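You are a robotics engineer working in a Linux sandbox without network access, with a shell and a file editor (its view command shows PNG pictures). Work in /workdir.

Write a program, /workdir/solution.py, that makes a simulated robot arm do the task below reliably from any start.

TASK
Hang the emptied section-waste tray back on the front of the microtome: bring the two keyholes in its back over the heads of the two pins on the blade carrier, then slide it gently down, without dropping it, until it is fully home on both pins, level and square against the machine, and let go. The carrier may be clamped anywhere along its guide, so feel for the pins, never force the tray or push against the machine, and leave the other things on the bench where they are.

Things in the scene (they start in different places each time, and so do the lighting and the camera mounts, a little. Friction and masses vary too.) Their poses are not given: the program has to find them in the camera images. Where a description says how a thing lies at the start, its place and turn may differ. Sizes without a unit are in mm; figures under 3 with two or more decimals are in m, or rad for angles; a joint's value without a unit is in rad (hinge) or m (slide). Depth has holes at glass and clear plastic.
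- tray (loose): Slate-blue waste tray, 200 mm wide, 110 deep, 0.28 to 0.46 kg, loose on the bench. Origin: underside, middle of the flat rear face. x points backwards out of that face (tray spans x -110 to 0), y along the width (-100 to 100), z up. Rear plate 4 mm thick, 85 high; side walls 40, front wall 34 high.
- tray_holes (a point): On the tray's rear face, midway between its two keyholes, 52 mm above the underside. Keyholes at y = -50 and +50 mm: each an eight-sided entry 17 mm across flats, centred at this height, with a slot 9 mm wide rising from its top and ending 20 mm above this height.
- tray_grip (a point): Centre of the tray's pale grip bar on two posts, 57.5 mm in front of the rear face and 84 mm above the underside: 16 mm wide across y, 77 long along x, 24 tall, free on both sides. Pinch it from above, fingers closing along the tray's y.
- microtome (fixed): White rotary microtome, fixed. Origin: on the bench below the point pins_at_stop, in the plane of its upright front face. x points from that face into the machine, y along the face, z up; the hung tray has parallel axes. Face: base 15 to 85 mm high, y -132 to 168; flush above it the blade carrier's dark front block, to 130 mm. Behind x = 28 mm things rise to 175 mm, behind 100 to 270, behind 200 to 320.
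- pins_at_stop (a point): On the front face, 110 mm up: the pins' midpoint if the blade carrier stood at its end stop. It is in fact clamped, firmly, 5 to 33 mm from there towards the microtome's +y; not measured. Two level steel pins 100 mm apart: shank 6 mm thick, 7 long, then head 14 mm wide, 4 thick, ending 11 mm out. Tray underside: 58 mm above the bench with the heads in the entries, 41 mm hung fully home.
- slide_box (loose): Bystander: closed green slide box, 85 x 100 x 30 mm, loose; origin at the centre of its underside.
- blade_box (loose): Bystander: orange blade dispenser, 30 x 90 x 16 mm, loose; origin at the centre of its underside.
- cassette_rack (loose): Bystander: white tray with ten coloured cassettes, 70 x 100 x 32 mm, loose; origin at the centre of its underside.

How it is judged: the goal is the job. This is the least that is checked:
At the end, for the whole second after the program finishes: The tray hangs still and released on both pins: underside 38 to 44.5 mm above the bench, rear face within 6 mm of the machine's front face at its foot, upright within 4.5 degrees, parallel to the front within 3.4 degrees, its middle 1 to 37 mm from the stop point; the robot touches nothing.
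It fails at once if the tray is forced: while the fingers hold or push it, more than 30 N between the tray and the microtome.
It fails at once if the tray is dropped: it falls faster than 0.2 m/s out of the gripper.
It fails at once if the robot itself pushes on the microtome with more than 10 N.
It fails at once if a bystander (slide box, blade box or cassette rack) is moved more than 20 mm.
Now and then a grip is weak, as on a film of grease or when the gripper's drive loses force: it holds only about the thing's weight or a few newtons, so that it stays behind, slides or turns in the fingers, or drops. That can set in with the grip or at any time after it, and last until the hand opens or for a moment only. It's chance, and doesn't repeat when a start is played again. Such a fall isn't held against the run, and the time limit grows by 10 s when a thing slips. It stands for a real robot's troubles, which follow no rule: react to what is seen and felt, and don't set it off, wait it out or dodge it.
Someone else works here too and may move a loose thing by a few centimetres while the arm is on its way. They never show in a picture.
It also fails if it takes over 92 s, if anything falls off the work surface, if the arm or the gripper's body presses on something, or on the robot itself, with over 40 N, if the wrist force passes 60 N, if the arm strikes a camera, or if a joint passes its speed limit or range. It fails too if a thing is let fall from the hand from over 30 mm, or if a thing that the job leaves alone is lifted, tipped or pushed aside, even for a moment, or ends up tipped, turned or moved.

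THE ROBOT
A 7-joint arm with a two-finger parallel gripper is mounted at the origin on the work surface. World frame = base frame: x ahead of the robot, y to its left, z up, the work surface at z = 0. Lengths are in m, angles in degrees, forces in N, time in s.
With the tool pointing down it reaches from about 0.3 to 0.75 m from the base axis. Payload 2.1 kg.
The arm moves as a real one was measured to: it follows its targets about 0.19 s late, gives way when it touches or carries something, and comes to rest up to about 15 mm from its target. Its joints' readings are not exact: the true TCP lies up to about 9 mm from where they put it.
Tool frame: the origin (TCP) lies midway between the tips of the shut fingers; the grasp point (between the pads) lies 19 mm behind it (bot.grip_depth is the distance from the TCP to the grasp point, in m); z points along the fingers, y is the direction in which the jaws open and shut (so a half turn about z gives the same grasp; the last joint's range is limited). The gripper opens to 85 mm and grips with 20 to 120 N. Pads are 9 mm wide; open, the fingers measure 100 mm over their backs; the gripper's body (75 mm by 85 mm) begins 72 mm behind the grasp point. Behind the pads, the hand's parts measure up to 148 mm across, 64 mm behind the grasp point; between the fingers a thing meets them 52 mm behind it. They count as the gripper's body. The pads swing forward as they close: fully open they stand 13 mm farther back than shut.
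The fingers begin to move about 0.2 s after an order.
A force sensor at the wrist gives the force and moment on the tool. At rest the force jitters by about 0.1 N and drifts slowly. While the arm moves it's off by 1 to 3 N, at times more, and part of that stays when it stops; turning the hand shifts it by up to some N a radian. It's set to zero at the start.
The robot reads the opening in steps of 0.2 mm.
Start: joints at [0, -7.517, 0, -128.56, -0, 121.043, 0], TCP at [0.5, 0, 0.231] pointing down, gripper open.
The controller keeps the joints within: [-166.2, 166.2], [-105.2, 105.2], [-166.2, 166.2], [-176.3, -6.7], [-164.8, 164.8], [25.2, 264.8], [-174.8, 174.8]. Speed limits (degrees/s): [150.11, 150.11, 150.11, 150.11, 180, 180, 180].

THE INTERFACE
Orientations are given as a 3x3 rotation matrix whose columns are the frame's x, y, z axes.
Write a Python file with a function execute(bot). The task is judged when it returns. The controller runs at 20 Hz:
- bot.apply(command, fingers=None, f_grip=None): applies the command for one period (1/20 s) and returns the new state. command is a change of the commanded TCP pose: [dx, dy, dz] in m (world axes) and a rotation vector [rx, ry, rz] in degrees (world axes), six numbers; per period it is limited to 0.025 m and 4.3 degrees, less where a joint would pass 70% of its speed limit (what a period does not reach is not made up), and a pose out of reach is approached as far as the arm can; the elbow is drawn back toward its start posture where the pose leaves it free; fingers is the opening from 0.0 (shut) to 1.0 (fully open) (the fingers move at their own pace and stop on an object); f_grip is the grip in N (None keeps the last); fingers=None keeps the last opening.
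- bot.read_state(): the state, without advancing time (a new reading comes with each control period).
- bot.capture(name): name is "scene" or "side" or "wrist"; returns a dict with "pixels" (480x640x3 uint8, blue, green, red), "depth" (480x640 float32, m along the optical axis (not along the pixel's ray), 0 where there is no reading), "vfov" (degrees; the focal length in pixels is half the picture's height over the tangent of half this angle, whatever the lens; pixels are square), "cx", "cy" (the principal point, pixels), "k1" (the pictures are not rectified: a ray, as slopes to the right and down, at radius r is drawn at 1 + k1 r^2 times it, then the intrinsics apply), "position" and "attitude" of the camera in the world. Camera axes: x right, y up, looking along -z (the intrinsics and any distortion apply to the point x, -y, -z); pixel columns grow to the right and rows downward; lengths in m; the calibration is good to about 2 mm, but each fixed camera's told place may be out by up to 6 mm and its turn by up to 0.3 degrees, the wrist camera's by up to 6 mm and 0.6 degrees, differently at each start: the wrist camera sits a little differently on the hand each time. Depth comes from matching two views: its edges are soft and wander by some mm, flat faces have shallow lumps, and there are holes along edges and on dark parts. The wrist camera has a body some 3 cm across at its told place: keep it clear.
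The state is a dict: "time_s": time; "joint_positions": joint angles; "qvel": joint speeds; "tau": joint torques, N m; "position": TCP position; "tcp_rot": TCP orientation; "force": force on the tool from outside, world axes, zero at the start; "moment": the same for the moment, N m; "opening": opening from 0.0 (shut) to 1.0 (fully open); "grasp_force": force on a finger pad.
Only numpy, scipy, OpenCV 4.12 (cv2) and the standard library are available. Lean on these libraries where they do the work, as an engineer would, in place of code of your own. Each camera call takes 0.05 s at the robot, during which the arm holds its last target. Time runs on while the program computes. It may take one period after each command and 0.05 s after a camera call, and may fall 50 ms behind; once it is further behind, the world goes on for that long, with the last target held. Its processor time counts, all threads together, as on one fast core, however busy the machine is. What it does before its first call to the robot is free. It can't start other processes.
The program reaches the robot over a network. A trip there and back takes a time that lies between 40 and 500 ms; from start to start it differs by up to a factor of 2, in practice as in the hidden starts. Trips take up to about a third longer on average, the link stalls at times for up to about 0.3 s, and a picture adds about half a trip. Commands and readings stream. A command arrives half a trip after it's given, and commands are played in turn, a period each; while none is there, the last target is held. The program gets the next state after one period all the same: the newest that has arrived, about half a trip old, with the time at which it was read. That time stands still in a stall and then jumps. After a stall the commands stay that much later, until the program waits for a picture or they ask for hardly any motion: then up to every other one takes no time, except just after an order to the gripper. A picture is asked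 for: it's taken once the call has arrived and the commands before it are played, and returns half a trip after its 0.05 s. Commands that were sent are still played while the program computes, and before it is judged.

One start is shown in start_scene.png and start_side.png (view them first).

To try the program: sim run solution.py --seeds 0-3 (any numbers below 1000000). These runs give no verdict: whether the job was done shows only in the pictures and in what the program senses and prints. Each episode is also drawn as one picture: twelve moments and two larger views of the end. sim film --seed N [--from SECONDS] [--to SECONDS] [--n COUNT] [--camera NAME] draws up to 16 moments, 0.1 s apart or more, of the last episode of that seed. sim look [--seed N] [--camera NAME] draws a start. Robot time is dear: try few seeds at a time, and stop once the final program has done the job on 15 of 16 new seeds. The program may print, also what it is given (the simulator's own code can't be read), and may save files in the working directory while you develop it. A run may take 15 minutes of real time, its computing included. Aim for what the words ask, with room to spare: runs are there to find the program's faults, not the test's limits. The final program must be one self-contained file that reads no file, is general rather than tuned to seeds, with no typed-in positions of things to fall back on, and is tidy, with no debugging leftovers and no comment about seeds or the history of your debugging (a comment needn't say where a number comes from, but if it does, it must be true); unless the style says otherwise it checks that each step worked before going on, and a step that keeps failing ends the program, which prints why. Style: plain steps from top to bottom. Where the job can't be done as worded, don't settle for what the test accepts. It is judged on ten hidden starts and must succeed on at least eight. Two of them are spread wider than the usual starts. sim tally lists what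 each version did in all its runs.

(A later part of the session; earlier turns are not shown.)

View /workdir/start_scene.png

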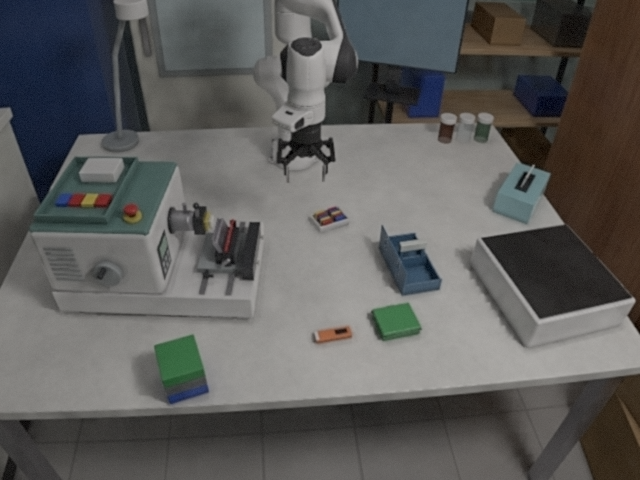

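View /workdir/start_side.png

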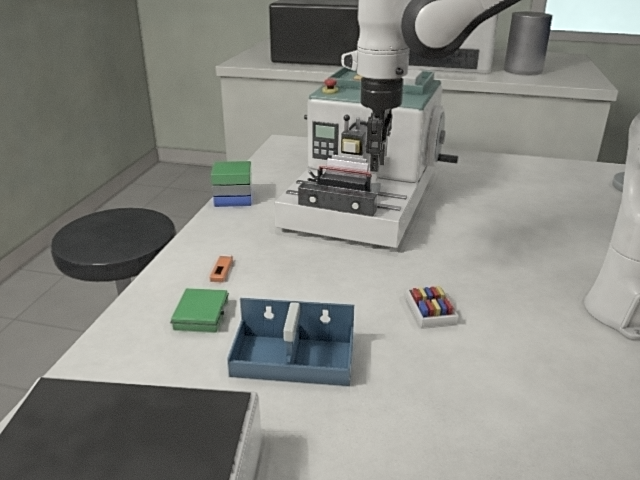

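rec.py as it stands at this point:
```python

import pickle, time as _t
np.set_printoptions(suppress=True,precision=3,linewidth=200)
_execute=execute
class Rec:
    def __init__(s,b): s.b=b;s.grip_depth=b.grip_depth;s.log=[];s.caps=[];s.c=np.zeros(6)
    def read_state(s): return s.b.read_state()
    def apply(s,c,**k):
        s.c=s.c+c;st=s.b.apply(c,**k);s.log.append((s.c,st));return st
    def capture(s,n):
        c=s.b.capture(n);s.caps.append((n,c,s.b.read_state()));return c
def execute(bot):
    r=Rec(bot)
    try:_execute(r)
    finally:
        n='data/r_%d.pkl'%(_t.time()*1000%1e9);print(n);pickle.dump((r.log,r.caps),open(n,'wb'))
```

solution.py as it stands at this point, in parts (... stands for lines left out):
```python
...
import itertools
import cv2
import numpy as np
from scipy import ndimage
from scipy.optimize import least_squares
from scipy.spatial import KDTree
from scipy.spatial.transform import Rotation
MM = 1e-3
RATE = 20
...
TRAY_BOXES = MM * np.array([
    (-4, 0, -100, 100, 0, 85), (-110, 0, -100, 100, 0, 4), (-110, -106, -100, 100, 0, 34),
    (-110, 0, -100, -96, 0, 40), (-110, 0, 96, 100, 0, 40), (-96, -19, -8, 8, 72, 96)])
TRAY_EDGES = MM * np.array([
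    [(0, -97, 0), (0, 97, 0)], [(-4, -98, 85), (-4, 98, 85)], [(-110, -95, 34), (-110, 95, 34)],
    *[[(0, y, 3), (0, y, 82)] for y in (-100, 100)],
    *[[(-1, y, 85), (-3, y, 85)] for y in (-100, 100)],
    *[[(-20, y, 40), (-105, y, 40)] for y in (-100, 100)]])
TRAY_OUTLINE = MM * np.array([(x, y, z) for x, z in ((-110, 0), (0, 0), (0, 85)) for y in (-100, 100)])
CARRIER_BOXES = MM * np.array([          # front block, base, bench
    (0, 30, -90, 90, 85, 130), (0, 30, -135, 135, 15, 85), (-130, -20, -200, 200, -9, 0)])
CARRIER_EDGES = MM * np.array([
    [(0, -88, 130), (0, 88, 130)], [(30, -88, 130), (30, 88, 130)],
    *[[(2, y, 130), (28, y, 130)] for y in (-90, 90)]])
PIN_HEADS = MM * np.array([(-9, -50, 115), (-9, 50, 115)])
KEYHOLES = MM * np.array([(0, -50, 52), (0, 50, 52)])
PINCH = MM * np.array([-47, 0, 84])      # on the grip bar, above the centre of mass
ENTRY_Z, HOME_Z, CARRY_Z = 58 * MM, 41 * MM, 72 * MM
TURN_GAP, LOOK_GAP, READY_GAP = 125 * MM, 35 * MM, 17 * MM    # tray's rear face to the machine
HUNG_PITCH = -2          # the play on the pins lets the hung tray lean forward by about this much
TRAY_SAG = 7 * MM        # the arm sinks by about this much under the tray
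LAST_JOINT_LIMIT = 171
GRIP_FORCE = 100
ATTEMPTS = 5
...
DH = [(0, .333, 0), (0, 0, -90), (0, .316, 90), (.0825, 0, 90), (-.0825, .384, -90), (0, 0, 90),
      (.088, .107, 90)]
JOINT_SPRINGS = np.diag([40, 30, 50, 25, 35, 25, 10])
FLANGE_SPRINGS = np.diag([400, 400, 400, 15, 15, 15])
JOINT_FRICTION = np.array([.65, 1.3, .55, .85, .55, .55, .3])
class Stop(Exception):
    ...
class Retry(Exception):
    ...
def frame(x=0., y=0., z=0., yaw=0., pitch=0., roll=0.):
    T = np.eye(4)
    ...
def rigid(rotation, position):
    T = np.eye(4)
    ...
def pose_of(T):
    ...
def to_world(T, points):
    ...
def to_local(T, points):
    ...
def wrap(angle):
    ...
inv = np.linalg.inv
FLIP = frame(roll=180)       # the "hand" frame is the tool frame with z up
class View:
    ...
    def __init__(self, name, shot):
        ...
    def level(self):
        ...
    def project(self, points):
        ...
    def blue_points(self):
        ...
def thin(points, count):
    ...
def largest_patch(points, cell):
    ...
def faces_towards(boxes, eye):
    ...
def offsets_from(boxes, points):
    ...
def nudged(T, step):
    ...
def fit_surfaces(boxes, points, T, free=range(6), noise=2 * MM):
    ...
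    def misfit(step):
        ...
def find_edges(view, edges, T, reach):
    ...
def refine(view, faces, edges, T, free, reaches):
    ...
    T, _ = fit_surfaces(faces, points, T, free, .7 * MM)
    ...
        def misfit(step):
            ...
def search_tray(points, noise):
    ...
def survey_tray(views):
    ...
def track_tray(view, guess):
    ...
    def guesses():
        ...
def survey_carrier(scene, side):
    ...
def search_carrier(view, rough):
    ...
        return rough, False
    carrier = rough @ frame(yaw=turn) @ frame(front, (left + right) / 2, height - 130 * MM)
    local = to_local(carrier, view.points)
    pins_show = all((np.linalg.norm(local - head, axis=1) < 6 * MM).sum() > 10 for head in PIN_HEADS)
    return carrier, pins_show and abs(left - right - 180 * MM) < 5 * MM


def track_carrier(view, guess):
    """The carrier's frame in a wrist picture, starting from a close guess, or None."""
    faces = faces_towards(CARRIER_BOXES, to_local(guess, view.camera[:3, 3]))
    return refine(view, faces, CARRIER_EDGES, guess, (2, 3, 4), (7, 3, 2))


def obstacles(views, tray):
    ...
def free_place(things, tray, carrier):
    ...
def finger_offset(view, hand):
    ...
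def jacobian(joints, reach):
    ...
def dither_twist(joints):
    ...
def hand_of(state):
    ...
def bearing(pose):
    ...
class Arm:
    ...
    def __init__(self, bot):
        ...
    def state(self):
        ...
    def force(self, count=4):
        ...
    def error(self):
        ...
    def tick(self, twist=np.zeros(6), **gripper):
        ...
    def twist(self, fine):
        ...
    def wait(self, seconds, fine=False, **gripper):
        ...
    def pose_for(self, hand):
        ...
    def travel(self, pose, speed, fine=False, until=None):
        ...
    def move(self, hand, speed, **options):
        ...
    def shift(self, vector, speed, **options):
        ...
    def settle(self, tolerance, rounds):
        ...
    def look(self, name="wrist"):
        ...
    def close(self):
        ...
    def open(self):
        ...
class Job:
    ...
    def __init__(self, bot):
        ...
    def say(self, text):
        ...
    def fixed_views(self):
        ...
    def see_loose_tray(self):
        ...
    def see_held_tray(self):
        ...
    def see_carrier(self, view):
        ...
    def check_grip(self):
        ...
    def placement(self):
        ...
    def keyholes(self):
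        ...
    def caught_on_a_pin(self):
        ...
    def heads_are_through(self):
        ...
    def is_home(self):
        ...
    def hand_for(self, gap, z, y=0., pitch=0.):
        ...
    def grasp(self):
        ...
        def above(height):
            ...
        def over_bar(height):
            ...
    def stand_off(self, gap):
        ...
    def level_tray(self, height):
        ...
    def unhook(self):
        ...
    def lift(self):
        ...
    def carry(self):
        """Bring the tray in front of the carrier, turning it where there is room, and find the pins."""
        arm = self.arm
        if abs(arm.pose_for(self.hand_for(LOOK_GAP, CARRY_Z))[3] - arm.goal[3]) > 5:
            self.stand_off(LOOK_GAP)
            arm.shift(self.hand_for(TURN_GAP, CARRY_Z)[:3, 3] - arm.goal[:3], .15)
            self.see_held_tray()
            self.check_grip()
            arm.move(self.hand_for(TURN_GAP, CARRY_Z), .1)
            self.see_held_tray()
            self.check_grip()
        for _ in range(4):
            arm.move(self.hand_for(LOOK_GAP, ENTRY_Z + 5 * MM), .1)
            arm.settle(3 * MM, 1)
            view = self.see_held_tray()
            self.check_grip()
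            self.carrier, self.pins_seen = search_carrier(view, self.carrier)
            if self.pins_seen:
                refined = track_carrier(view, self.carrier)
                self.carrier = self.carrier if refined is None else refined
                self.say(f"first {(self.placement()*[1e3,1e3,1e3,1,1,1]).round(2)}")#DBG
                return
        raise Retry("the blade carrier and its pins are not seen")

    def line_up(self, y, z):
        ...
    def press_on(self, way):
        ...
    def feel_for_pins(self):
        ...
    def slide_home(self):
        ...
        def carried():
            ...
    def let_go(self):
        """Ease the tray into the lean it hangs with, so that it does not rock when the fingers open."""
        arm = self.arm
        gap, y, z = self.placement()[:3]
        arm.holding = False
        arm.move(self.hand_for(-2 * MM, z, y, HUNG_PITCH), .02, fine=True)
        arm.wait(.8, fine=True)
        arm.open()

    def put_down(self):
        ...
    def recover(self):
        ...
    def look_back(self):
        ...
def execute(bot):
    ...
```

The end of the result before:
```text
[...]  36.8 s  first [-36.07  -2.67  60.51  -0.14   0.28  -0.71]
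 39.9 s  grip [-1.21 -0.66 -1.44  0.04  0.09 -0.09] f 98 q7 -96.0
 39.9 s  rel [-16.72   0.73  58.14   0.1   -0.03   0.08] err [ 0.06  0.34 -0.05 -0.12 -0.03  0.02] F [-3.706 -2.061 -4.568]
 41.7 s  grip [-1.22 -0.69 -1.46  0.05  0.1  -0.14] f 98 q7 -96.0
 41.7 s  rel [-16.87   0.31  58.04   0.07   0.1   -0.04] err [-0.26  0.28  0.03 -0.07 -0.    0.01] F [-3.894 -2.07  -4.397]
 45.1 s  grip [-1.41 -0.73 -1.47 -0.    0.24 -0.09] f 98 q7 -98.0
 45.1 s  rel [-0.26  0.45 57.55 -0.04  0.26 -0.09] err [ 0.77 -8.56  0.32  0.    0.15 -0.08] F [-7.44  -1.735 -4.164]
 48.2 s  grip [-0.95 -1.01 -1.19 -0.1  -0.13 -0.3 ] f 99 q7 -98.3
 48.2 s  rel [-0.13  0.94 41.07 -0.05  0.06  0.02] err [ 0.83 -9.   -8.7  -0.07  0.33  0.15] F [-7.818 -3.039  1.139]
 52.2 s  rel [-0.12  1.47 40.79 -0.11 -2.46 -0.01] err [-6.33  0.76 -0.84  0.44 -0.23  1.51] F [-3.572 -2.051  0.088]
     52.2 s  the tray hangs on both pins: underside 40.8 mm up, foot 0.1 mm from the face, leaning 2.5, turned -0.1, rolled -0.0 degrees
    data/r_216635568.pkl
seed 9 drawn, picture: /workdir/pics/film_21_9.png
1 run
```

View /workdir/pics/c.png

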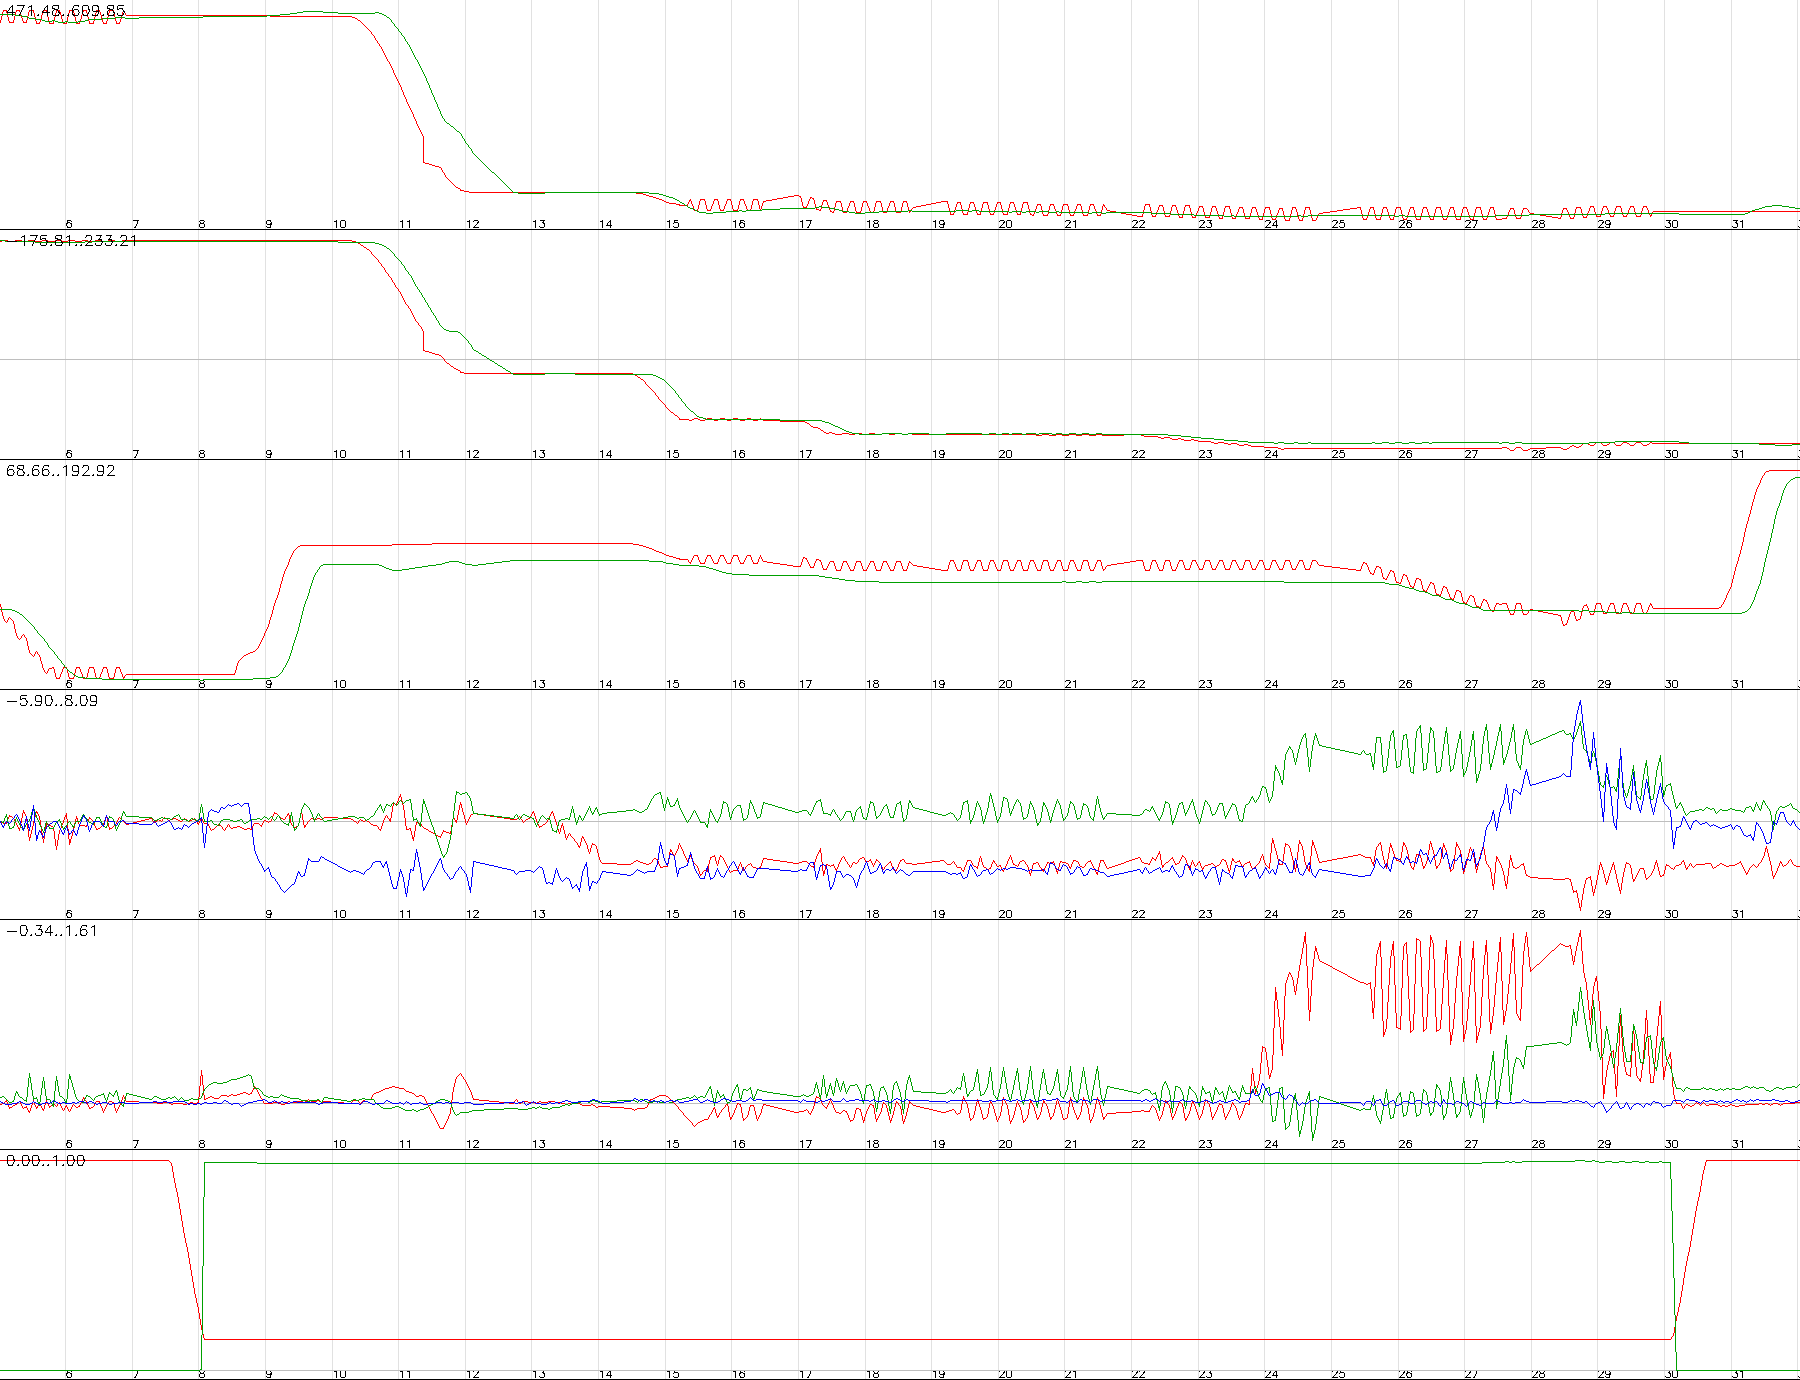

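```bash
cd /workdir; sim film --seed 2 --from 17 --to 33 --n 12 --camera side
cat > v4.py <<'E'
import pickle,sys
from solution import *
np.set_printoptions(suppress=True,precision=2,linewidth=150)
U=np.r_[1e3,1e3,1e3,1,1,1]
log,caps=pickle.load(open('data/r_216093401.pkl','rb'))
W=[c for c in caps if c[0]=='wrist'];v=View('wrist',W[0][1]);H=hand_of(log[2][1]);mount=inv(v.camera)@H
G=inv(frame(*PINCH,180)@frame(z=-.0187));C=frame(.474,-.199,0,-95.7);ims=[]
for n,c,s in W:
    if s['time_s']<16:continue
    v=View('wrist',c);H=v.camera@mount
    T=track_tray(v,H@G if s['time_s']<31 else T)
    if s['time_s']<23:C,ok=search_carrier(v,C)
    C=track_carrier(v,C);print(s['time_s'],pose_of(C)*U,pose_of(inv(H)@T)*U)
    im=cv2.resize(c['pixels'],None,fx=3,fy=3,interpolation=cv2.INTER_CUBIC)
    for e,X in((TRAY_EDGES,T),(CARRIER_EDGES,C)):
        sm,fo,no=find_edges(v,e,X,2)
        for p,q in zip(v.project(to_world(X,sm))[0],fo):
            cv2.circle(im,tuple(np.int32(p*3+1.5)),1,(0,0,255),-1);cv2.circle(im,tuple(np.int32(q*3+1.5)),1,(0,255,0),-1)
    ims.append(im[250:800])
cv2.imwrite('pics/a.png',np.vstack([ims[2],ims[3],ims[-1]]))
E
python3 v4.py
```

View /workdir/pics/a.png

```text
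picture: /workdir/pics/part_0_2.png
      [0.20 271]      [0.14 146]16.775 [ 472.6  -208.41    2.44  -95.1    -0.04    0.45] [-46.65  -0.15 -66.32 179.97   0.02  -0.18]
      [0.22 254]      [0.24 143]18.975 [ 471.57 -208.92    2.48  -95.14   -0.14    0.41] [-46.54  -0.11 -66.35 179.94   0.08  -0.17]
      [0.20 257]      [0.25 144]21.875 [ 471.68 -208.97    2.46  -95.11   -0.21    0.41] [-46.6   -0.1  -66.35 179.96   0.05  -0.23]
      [0.21 165]      [0.10 133]25.0667 [ 470.98 -208.02    2.81  -94.39   -0.04    0.43] [-46.37  -0.07 -66.41 179.89   0.18  -0.23]
      [0.20 145]      [0.18 147]28.2417 [ 470.8  -208.72    2.44  -95.1     0.02    0.4 ] [-46.74   0.16 -66.11 179.91  -0.08  -0.33]
      [0.18 191]      [-0.00 115]32.2833 [ 471.07 -206.92    3.08  -94.6     0.11    0.34] [ -36.27    7.08 -146.2  -179.52    0.42   -1.5 ]
```

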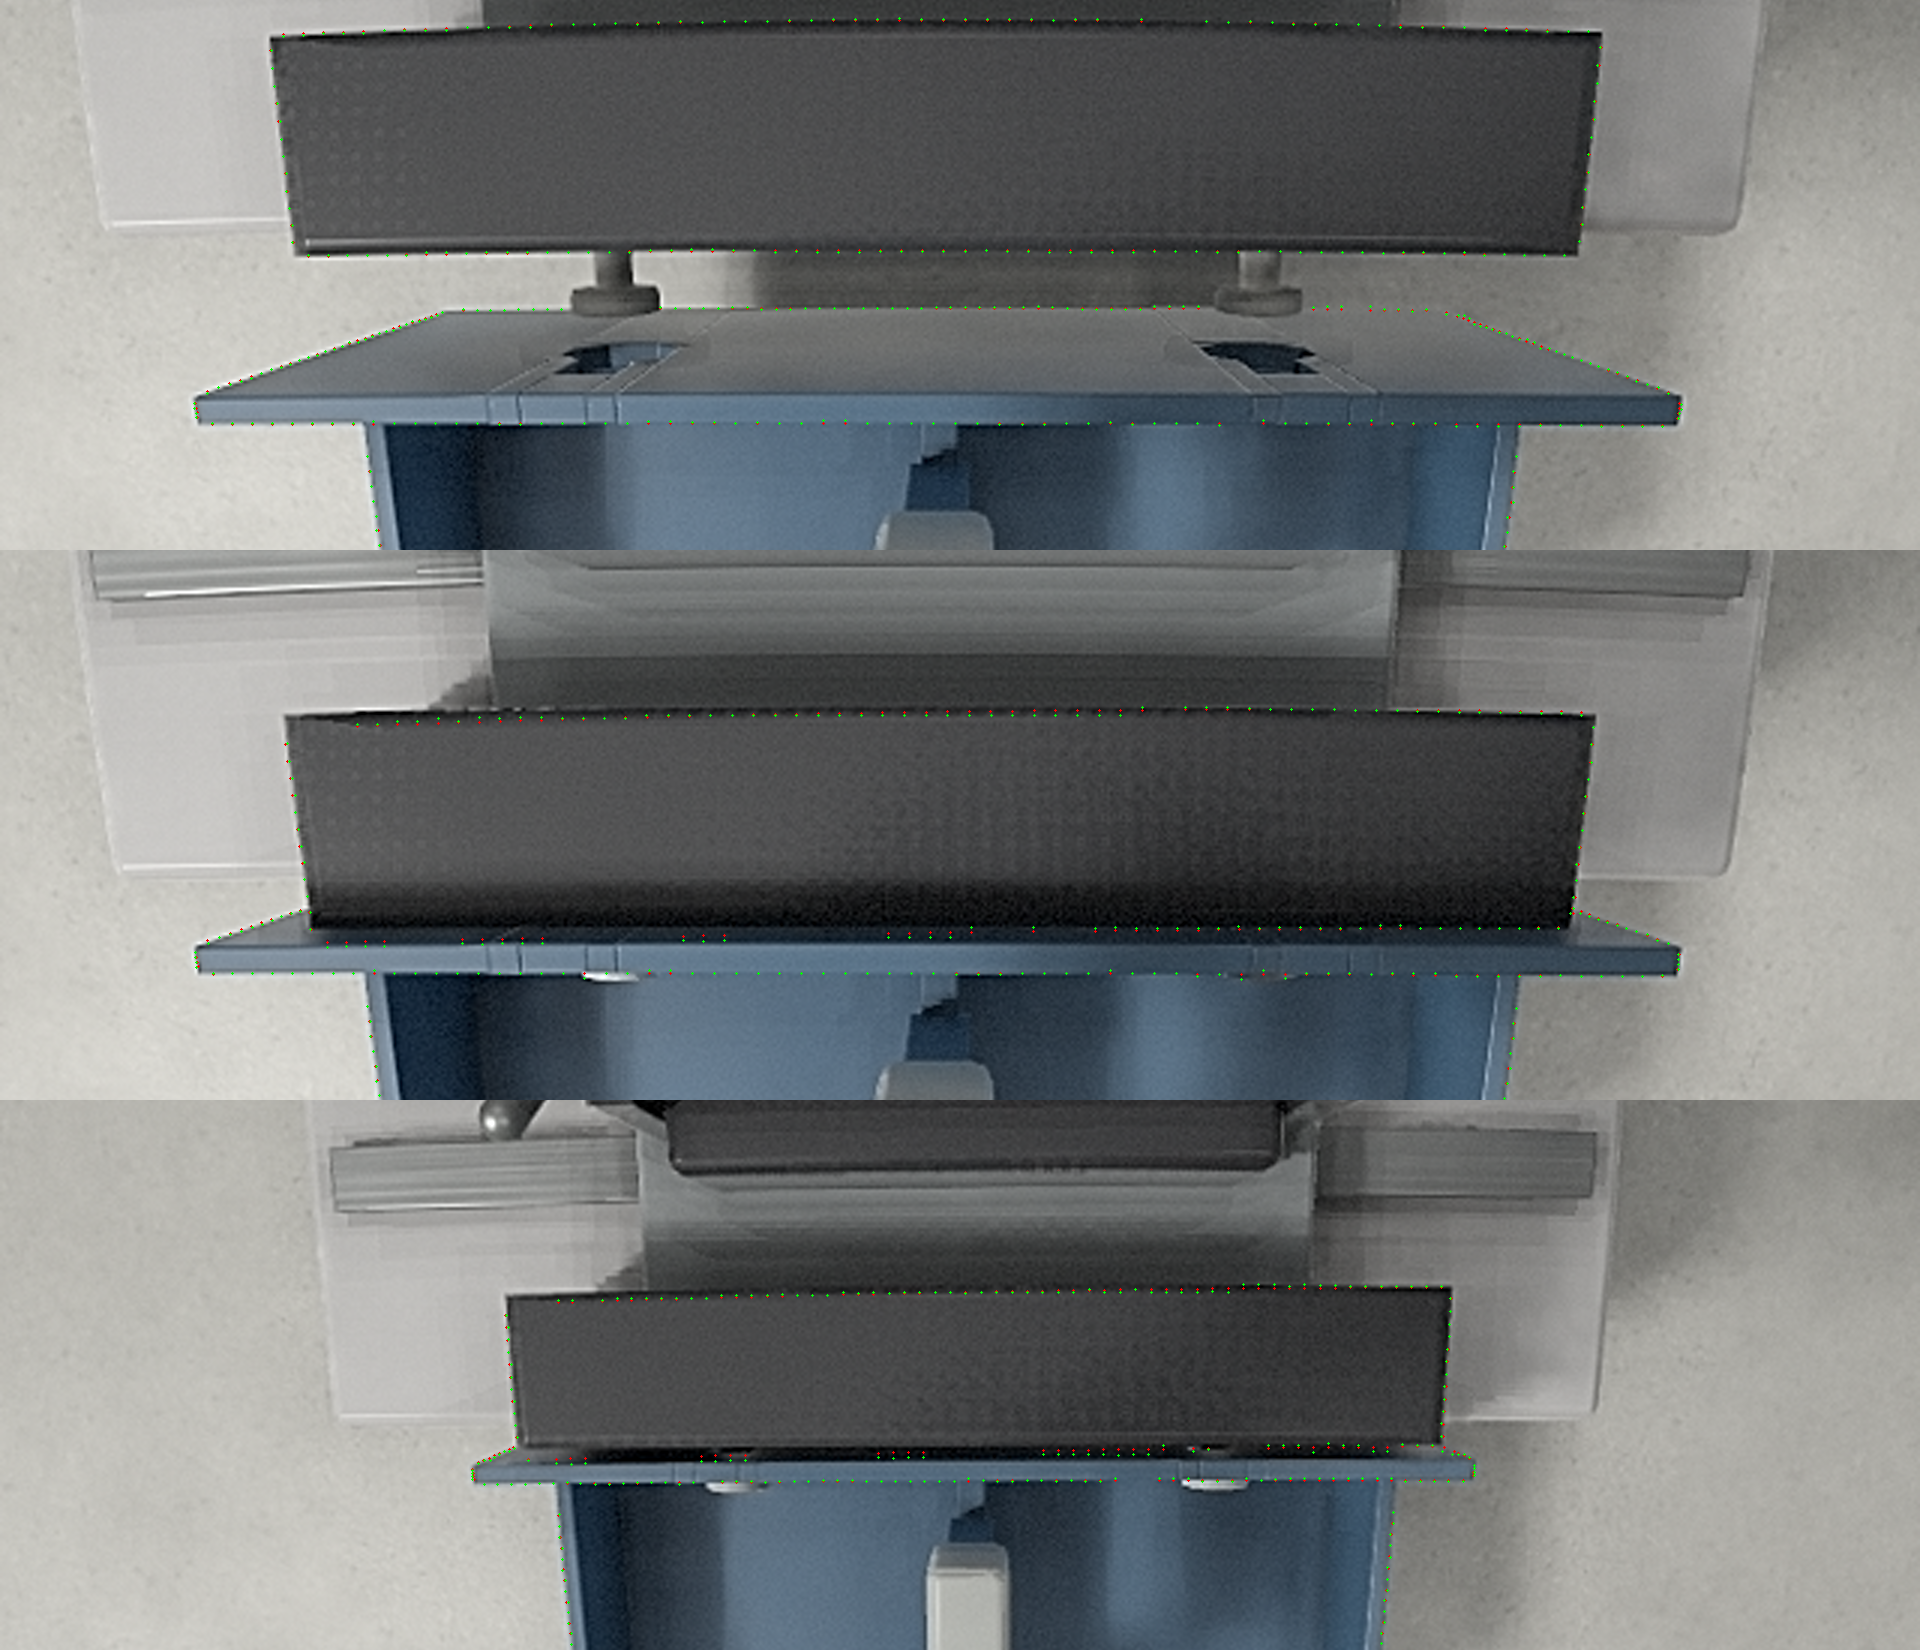

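View /workdir/pics/part_0_2.png

```bash
cd /workdir; python3 - <<'E'
s=open('solution.py').read()
def rep(a,b):
    global s
    assert s.count(a)==1,a
    s=s.replace(a,b)
rep("def track_carrier(view, guess):","def track_carrier(view, guess, reaches=(4, 2)):")
rep("(2, 3, 4), (7, 3, 2))","(2, 3, 4), reaches)")
rep("refined = track_carrier(view, self.carrier)","refined = track_carrier(view, self.carrier, (7, 3, 2))")
rep("""        arm.holding = False
        arm.move(self.hand_for(-2""","""        arm.holding = False
        arm.goal[2] += TRAY_SAG        # so that the move hands the weight to the pins gradually
        arm.move(self.hand_for(-2""")
rep("        gap, y, z = self.placement()[:3]\n","        _, y, z = self.placement()[:3]\n")
open('solution.py','w').write(s)
E
python3 v4.py | cut -c1-140
cat >> inj.py <<'E'
def bias(n, y, z):
    orig=Job.line_up; st=[0]
    def m(self,a,b):
        st[0]+=1
        return orig(self,a+y*MM*(st[0]<=n),b+z*MM*(st[0]<=n))
    Job.line_up=m
E
t(){ (cat solution.py rec.py inj.py; echo "$2") > run_$1.py; sim run run_$1.py --seeds $3 > o_$1.txt 2>&1; sed 's/ *\[[-0-9.]* [0-9]*\]//g' o_$1.txt | cut -c1-170; }
t a 'inject("carry",1.5,.187,30)' 12; t b 'bias(9,0,-2.4)' 13; t c 'inject("press_on",1.2,.26,.4)' 14
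```

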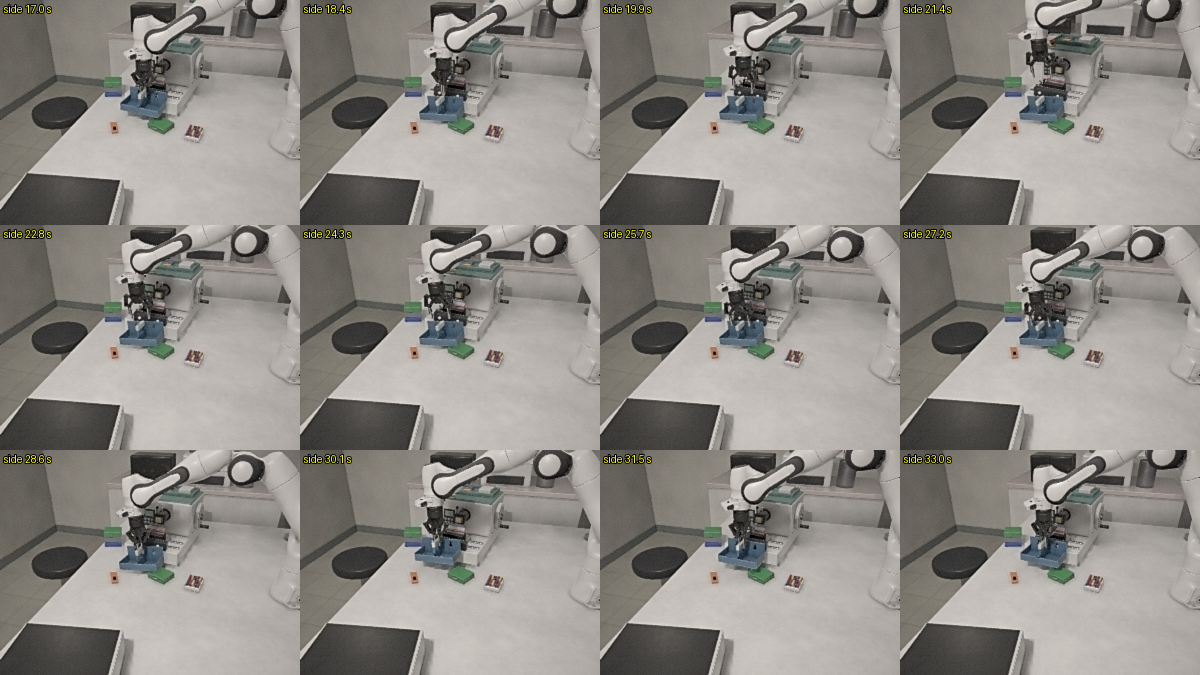

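```text
      [0.20 271]      [0.17 146]16.775 [ 472.61 -208.47    2.38  -95.1    -0.06    0.45] [-46.65  -0.15 -66.32 179.97   0.02  -0.18]
      [0.22 254]      [0.24 145]18.975 [ 471.58 -208.91    2.49  -95.14   -0.13    0.41] [-46.54  -0.11 -66.35 179.94   0.08  -0.17]
      [0.20 257]      [0.23 147]21.875 [ 471.67 -208.96    2.5   -95.11   -0.2     0.41] [-46.6   -0.1  -66.35 179.96   0.05  -0.23]
      [0.21 165]      [0.13 137]25.0667 [ 471.02 -208.77    2.71  -95.13   -0.01    0.42] [-46.37  -0.07 -66.41 179.89   0.18  -0.23]
      [0.20 145]      [0.19 146]28.2417 [ 470.82 -208.79    2.42  -95.11   -0.02    0.4 ] [-46.74   0.16 -66.11 179.91  -0.08  -0.33]
      [0.18 191]      [0.12 123]32.2833 [ 471.04 -208.08    2.74  -95.13    0.07    0.34] [ -36.27    7.08 -146.2  -179.52    0.42   -1.5 ]
seed 12: ran (55.2 s, 3.18 s of it while the program computed)
  peaks (forces smoothed over 0.04 s; joint_speed as a share of its limit): {'wrist_N': 6.85, 'joint_speed': 0.36}
  printed:
      0.7 s  tray [  0.565   0.26    0.005 -98.803   0.      0.   ] carrier [  0.491  -0.051   0.    -97.417   0.      0.   ] [-0.002  0.001  0.019]
  3.0 s  tray [  0.571   0.249   0.005 -98.184   0.369   0.905] q7 -49.5
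  4.9 s  tray [  0.569   0.248   0.005 -98.105   0.215   0.978] q7 -52.4
  7.2 s  tray [  0.569   0.248   0.005 -98.084   0.193   0.979] q7 -53.3
 10.2 s  grip [-1.51  0.08 -1.37 -0.16  0.11  0.06] f 98 q7 -53.4
    INJECT 11.9083
     14.4 s  the tray is not seen in the hand
 15.1 s  the tray is not seen in the hand
     15.8 s  place [  0.3     0.178   0.    -97.417   0.      0.   ] from [  0.495  -0.017   0.063 -97.417   0.      0.   ]
 26.7 s  tray [   0.52     0.088    0.039 -106.022  -17.619    0.881] q7 -55.4
 28.7 s  tray [   0.519    0.09     0.039 -105.793  -17.593    0.596] q7 -43.6
 31.0 s  tray [   0.518    0.09     0.039 -105.79   -17.654    0.608] q7 -42.8
 34.0 s  grip [-0.1   0.28 -2.47  0.22 -0.03  0.08] f 101 q7 -56.4
 34.6 s  grip [-0.2   0.31 -2.53  0.23  0.03  0.09] f 101 q7 -57.2
 35.3 s  grip [-0.19  0.3  -2.53  0.24  0.01  0.1 ] f 101 q7 -61.1
 37.7 s  grip [-0.24  0.32 -2.5   0.23  0.03  0.02] f 101 q7 -78.3
 37.7 s  first [-43.63  -5.82  57.38  -0.81  -0.35  -1.62]
 42.1 s  grip [-0.09  0.3  -2.4   0.22 -0.08  0.06] f 101 q7 -82.3
 42.1 s  rel [-17.85   0.7   58.13   0.04   0.06  -0.02] err [ 0.06 -0.22 -0.02 -0.01  0.07 -0.01] F [ 1.03   1.544 -4.367]
 43.8 s  grip [-0.09  0.28 -2.37  0.22 -0.08  0.06] f 101 q7 -82.2
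 43.8 s  rel [-17.05   0.39  57.85   0.01  -0.03  -0.01] err [-0.28  0.08  0.1   0.02 -0.01 -0.  ] F [ 0.676  1.471 -4.188]
 46.7 s  grip [-0.51  0.27 -2.53  0.24  0.21  0.05] f 101 q7 -84.6
 46.7 s  rel [-0.34  0.86 57.67 -0.01  0.33  0.15] err [-1.35 -8.54 -0.04 -0.04  0.17  0.09] F [-2.927  1.496 -4.406]
 49.7 s  grip [ 0.16 -0.24 -2.17  0.1  -0.25 -0.23] f 102 q7 -84.9
 49.7 s  rel [ 0.19  0.78 40.87 -0.05 -0.08  0.11] err [-0.86 -8.77 -9.17 -0.11  0.37  0.3 ] F [-2.492  0.46   1.346]
 53.5 s  rel [ 0.12  1.36 41.09 -0.04 -2.24 -0.01] err [-6.49  1.72 -1.02  0.45 -0.11  1.58] F [0.927 1.269 0.3  ]
     53.5 s  the tray hangs on both pins: underside 41.1 mm up, foot -0.1 mm from the face, leaning 2.2, turned -0.0, rolled -0.0 degrees
    data/r_216803542.pkl
seed 12 drawn, picture: /workdir/pics/film_22_12.png
1 run
seed 13: stopped at 92.01 s: out of time (92.01 s, 3.69 s of it while the program computed)
  peaks (forces smoothed over 0.04 s; joint_speed as a share of its limit): {'wrist_N': 5.58, 'joint_speed': 0.42}; upsets: ['tray was moved 32 mm at 2.3 s']
  printed:
    Traceback (most recent call last):
      File "/workdir/run_b.py", line 830, in execute
        try:_execute(r)
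            ~~~~~~~~^^^
      File "/workdir/run_b.py", line 803, in execute
        job.feel_for_pins()
        ~~~~~~~~~~~~~~~~~^^
      File "/workdir/run_b.py", line 706, in feel_for_pins
        self.line_up(y, z)
        ~~~~~~~~~~~~^^^^^^
      File "/workdir/run_b.py", line 854, in m
        return orig(self,a+y*MM*(st[0]<=n),b+z*MM*(st[0]<=n))
      File "/workdir/run_b.py", line 683, in line_up
        self.arm.settle(.6 * MM, 3)
        ~~~~~~~~~~~~~~~^^^^^^^^^^^^
      File "/workdir/run_b.py", line 472, in settle
        self.wait(1.1, fine=True)
        ~~~~~~~~~^^^^^^^^^^^^^^^^
      File "/workdir/run_b.py", line 435, in wait
        self.tick(twist, **gripper)
        ~~~~~~~~~^^^^^^^^^^^^^^^^^^
      File "/workdir/run_b.py", line 423, in tick
        self.history.append(self.bot.apply(np.r_[target[:3, 3] - self.sent[:3, 3], turn], **gripper))
                            ~~~~~~~~~~~~~~^^^^^^^^^^^^^^^^^^^^^^^^^^^^^^^^^^^^^^^^^^^^^^^^^^^^^^^^^^
      File "/workdir/run_b.py", line 825, in apply
        s.c=s.c+c;st=s.b.apply(c,**k);s.log.append((s.c,st));return st
                     ~~~~~~~~~^^^^^^^
    Over: ended
    
    During handling of the above exception, another exception occurred:
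    
    Traceback (most recent call last):
      File "/workdir/run_b.py", line 832, in execute
        n='data/r_%d.pkl'%(_t.time()*1000%1e9);print(n);pickle.dump((r.log,r.caps),open(n,'wb'))
                                                        ~~~~~~~~~~~^^^^^^^^^^^^^^^^^^^^^^^^^^^^^
    OSError: [Errno 27] File too large
      0.7 s  tray [  0.65    0.206   0.003 -48.585   0.      0.   ] carrier [  0.615  -0.237   0.    -95.668   0.      0.   ] [-0.001  0.004  0.019]
  3.9 s  tray [  0.641   0.17    0.005 -47.716  -0.814   0.231] q7 -106.6
  5.9 s  tray [  0.64    0.17    0.005 -47.689  -0.925   0.217] q7 -111.1
  8.3 s  tray [  0.64    0.171   0.005 -47.639  -0.917   0.147] q7 -111.8
 11.3 s  grip [-0.77 -0.18 -1.85 -0.16  0.2  -0.16] f 98 q7 -111.9
 13.5 s  grip [-0.83 -0.18 -1.87 -0.16  0.22 -0.13] f 98 q7 -137.0
 14.8 s  grip [-0.81 -0.34 -1.95 -0.22  0.19 -0.18] f 98 q7 -104.3
 17.1 s  grip [-0.8  -0.32 -1.98 -0.15  0.2  -0.18] f 98 q7 -99.9
 17.1 s  first [-46.96   3.95  56.29  -0.92   0.66  -0.87]
 20.5 s  grip [-0.76 -0.34 -1.94 -0.13  0.16 -0.23] f 98 q7 -102.0
 20.5 s  rel [-17.44   0.8   56.45   0.16   0.24  -0.02] err [-0.22  0.02  0.04 -0.16  0.04  0.02] F [ 3.124  3.068 -4.197]
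 24.6 s  grip [-0.77 -0.32 -1.97 -0.13  0.17 -0.24] f 98 q7 -101.1
 24.6 s  the blade carrier is not seen
 25.2 s  grip [-0.72 -0.33 -1.95 -0.14  0.15 -0.2 ] f 98 q7 -101.1
     26.2 s  place [  0.609  -0.193   0.    -94.69    0.      0.   ] from [  0.609  -0.223   0.06  -94.69   -0.993   0.298]
 33.1 s  tray [  0.61   -0.196   0.005 -93.82   -0.908   0.29 ] q7 -99.2
 35.1 s  tray [  0.61   -0.195   0.005 -93.734  -0.839   0.219] q7 -98.9
 37.6 s  tray [  0.61   -0.195   0.005 -93.719  -0.817   0.177] q7 -98.5
 40.6 s  grip [ 0.06 -0.09 -1.37  0.06  0.13 -0.15] f 98 q7 -98.5
 42.4 s  grip [ 0.04 -0.13 -1.41  0.05  0.14 -0.15] f 98 q7 -98.9
 42.4 s  first [-34.37  -3.04  62.24  -0.13  -0.11  -0.55]
 46.6 s  grip [ 0.03 -0.14 -1.38  0.06  0.16 -0.25] f 98 q7 -100.7
 46.6 s  the blade carrier is not seen
 47.3 s  grip [ 0.01 -0.14 -1.41  0.06  0.17 -0.22] f 98 q7 -100.7
     48.2 s  place [  0.699  -0.193   0.    -94.674   0.      0.   ] from [  0.609  -0.223   0.061 -94.674  -0.948   0.169]
 55.6 s  tray [  0.699  -0.196   0.005 -93.867  -1.026   0.255] q7 -97.3
 57.6 s  tray [  0.699  -0.195   0.005 -93.865  -0.961   0.264] q7 -97.1
 60.0 s  tray [  0.699  -0.194   0.005 -93.781  -0.896   0.181] q7 -96.7
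 62.9 s  grip [ 0.1   0.28 -0.91  0.23  0.07 -0.03] f 98 q7 -96.7
 65.2 s  grip [ 0.03  0.22 -0.9   0.22  0.13 -0.12] f 98 q7 -99.0
 65.2 s  first [-34.87  -0.12  61.25  -0.03   0.09  -0.83]
 69.4 s  grip [ 0.05  0.22 -0.9   0.21  0.12 -0.06] f 98 q7 -100.6
 69.4 s  the blade carrier is not seen
 70.0 s  grip [ 0.04  0.22 -0.89  0.22  0.12 -0.08] f 98 q7 -100.6
     71.0 s  place [  0.609  -0.073   0.    -94.688   0.      0.   ] from [  0.609  -0.223   0.061 -94.688  -1.013   0.259]
 78.9 s  tray [  0.611  -0.075   0.005 -94.097  -0.624   0.455] q7 -87.5
 80.9 s  tray [  0.611  -0.074   0.005 -94.066  -0.708   0.292] q7 -87.5
 83.2 s  tray [  0.611  -0.074   0.005 -94.012  -0.646   0.317] q7 -87.4
 86.2 s  grip [-0.08 -0.08 -1.19  0.03  0.06 -0.19] f 98 q7 -87.4
 89.0 s  grip [-0.07 -0.17 -1.24  0.02  0.05 -0.22] f 98 q7 -99.4
 89.0 s  first [-33.15  -3.97  62.77  -0.02  -0.57  -0.61]
    data/r_216981910.pkl
seed 13 drawn, picture: /workdir/pics/film_23_13.png
1 run
seed 14: ran (62.37 s, 2.22 s of it while the program computed)
  peaks (forces smoothed over 0.04 s; joint_speed as a share of its limit): {'wrist_N': 6.7, 'joint_speed': 0.46}
  printed:
      0.8 s  tray [   0.431    0.115    0.007 -140.512    0.       0.   ] carrier [  0.525  -0.279   0.    -81.41    0.      0.   ] [0.002 0.002 0.019]
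  2.3 s  tray [ 0.519  0.182  0.003 38.802 -0.188 -0.504] q7 -21.1
  7.3 s  tray [ 0.517  0.176  0.003 38.813 -0.526 -0.117] q7 159.8
  9.0 s  tray [ 0.517  0.176  0.003 38.83  -0.53  -0.113] q7 159.0
 11.4 s  tray [ 0.517  0.176  0.003 38.813 -0.523 -0.174] q7 157.9
 14.4 s  grip [ 0.88  0.02 -1.59 -0.02  0.13  0.1 ] f 98 q7 157.9
 16.5 s  grip [ 0.91  0.03 -1.51 -0.02  0.12  0.06] f 98 q7 131.7
 21.5 s  grip [ 0.98 -0.1  -1.56  0.    0.09  0.11] f 98 q7 -106.4
 23.9 s  grip [ 0.95 -0.11 -1.58 -0.01  0.11  0.07] f 98 q7 -119.1
 23.9 s  first [-40.88  -6.1   58.6   -0.55   0.74  -1.44]
 25.9 s  grip [ 1.09 -0.1  -1.5  -0.02  0.02  0.1 ] f 98 q7 -121.5
 25.9 s  rel [-16.56   1.05  57.84   0.05   0.12  -0.09] err [-0.12  0.5   0.3  -0.04 -0.04 -0.11] F [-0.338  0.527 -4.357]
 28.8 s  grip [ 1.08 -0.13 -1.49 -0.01  0.02  0.1 ] f 98 q7 -121.4
 28.8 s  rel [-17.35   0.29  58.05   0.02   0.09   0.05] err [-0.46 -0.08  0.06 -0.03  0.07  0.06] F [-0.269  0.641 -4.388]
    INJECT 30.3833
     31.3 s  the tray slipped out of the fingers
 34.4 s  tray [  0.527  -0.271   0.003 -85.573  -0.526   0.624] q7 -118.7
 36.4 s  tray [  0.526  -0.271   0.003 -85.499  -0.624   0.645] q7 -117.6
 38.9 s  tray [  0.526  -0.27    0.003 -85.462  -0.685   0.67 ] q7 -117.1
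 42.5 s  grip [ 0.25  0.04 -1.12  0.15  0.    0.09] f 98 q7 -115.9
 44.2 s  grip [ 0.24  0.02 -1.09  0.17 -0.01  0.05] f 98 q7 -119.1
 44.2 s  first [-35.9   -2.62  60.58  -0.19   0.28  -0.58]
 48.4 s  grip [ 0.28  0.01 -1.08  0.17 -0.03  0.04] f 98 q7 -121.1
 48.4 s  rel [-16.32   1.08  58.11   0.06   0.02   0.03] err [-0.67  0.84  0.24 -0.08 -0.04 -0.02] F [-0.229  0.941 -4.617]
 50.2 s  grip [ 0.27 -0.   -1.09  0.16 -0.03  0.06] f 98 q7 -121.0
 50.2 s  rel [-17.21   0.03  58.06   0.     0.04   0.06] err [-0.21 -0.17  0.    0.02  0.05  0.04] F [-0.058  0.844 -4.276]
 53.4 s  grip [ 0.06  0.06 -1.14  0.19  0.1   0.09] f 98 q7 -122.8
 53.4 s  rel [-0.66  0.15 56.87 -0.03  0.52 -0.18] err [ 1.7  -9.68  0.4   0.03  0.44 -0.24] F [-4.242  0.744 -3.815]
 56.6 s  grip [ 0.81 -0.22 -0.63  0.07 -0.4  -0.04] f 99 q7 -123.1
 56.6 s  rel [-0.02  1.21 40.87 -0.04 -0.    0.06] err [  1.27 -10.24  -9.81  -0.05   0.57   0.02] F [-4.969 -0.334  2.108]
 60.5 s  rel [ 0.27  1.37 40.28  0.02 -2.4  -0.  ] err [-5.58  2.11 -0.9   0.16 -0.64  1.36] F [-0.208  0.652  0.168]
     60.5 s  the tray hangs on both pins: underside 40.3 mm up, foot -0.3 mm from the face, leaning 2.4, turned 0.0, rolled -0.0 degrees
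    data/r_217124085.pkl
seed 14 drawn, picture: /workdir/pics/film_24_14.png
1 run
```

```bash
cd /workdir; rm data/r_216981910.pkl; python3 - <<'E'
s=open('rec.py').read()
s=s.replace("c=s.b.capture(n);s.caps.append((n,c,s.b.read_state()));return c","c=s.b.capture(n)\n        if len(s.caps)<26:s.caps.append((n,c,s.b.read_state()))\n        return c")
open('rec.py','w').write(s)
E
(cat solution.py rec.py; echo '
def _stop(self): raise Stop("dev stop")
Job.recover=_stop') > run.py; sim run run.py --seeds 13 | tail -14| cut -c1-170
```

```text
          [0.54 132] 20.4 s  rel [-17.63   0.64  58.83   0.09   0.33  -0.  ] err [-0.12 -0.    0.01 -0.16  0.04  0.01] F [ 2.953  2.516 -4.211]
          [0.60 256] 24.4 s  grip [-0.92 -0.44 -1.96 -0.16  0.24 -0.21] f 98 q7 -101.0
          [0.57 90] 24.4 s  rel [-16.98   1.32  57.65  -0.21  -0.12   0.06] err [-1.32  0.64  0.57  0.04 -0.1   0.03] F [ 2.674  2.507 -4.237]
          [0.61 259] 26.3 s  grip [-0.92 -0.43 -1.95 -0.15  0.23 -0.2 ] f 98 q7 -101.2
          [0.62 115] 26.3 s  rel [-16.76  -0.5   58.29   0.57   0.04   0.03] err [ 0.03  0.03 -0.05  0.03 -0.01  0.  ] F [ 2.929  2.85  -4.271]
          [0.61 168] 29.4 s  grip [-1.09 -0.53 -2.05 -0.31  0.36 -0.2 ] f 98 q7 -103.1
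          [0.50 117] 29.4 s  rel [-0.66 -0.34 57.55 -0.01  0.58 -0.16] err [-0.47 -9.97  0.15  0.06  0.42 -0.13] F [-0.547  2.566 -4.355]
          [0.62 147] 32.5 s  grip [-0.11 -0.73 -1.39 -0.36 -0.33 -0.26] f 99 q7 -103.3
          [0.54 146] 32.5 s  rel [-0.01 -0.14 40.93 -0.02  0.01  0.05] err [ -0.36 -10.57  -9.63  -0.04   0.6    0.08] F [-1.17   1.34   1.306]
          [0.58 200]      [0.46 146] 36.4 s  rel [-0.17  1.02 40.9  -0.06 -2.38 -0.01] err [-4.88  1.19 -1.89  0.28  0.03  1.46] F [2.827 2.36  0.35 ]
     36.4 s  the tray hangs on both pins: underside 40.9 mm up, foot 0.2 mm from the face, leaning 2.4, turned -0.1, rolled -0.0 degrees
    data/r_217238235.pkl
seed 13 drawn, picture: /workdir/pics/film_25_13.png
1 run
```

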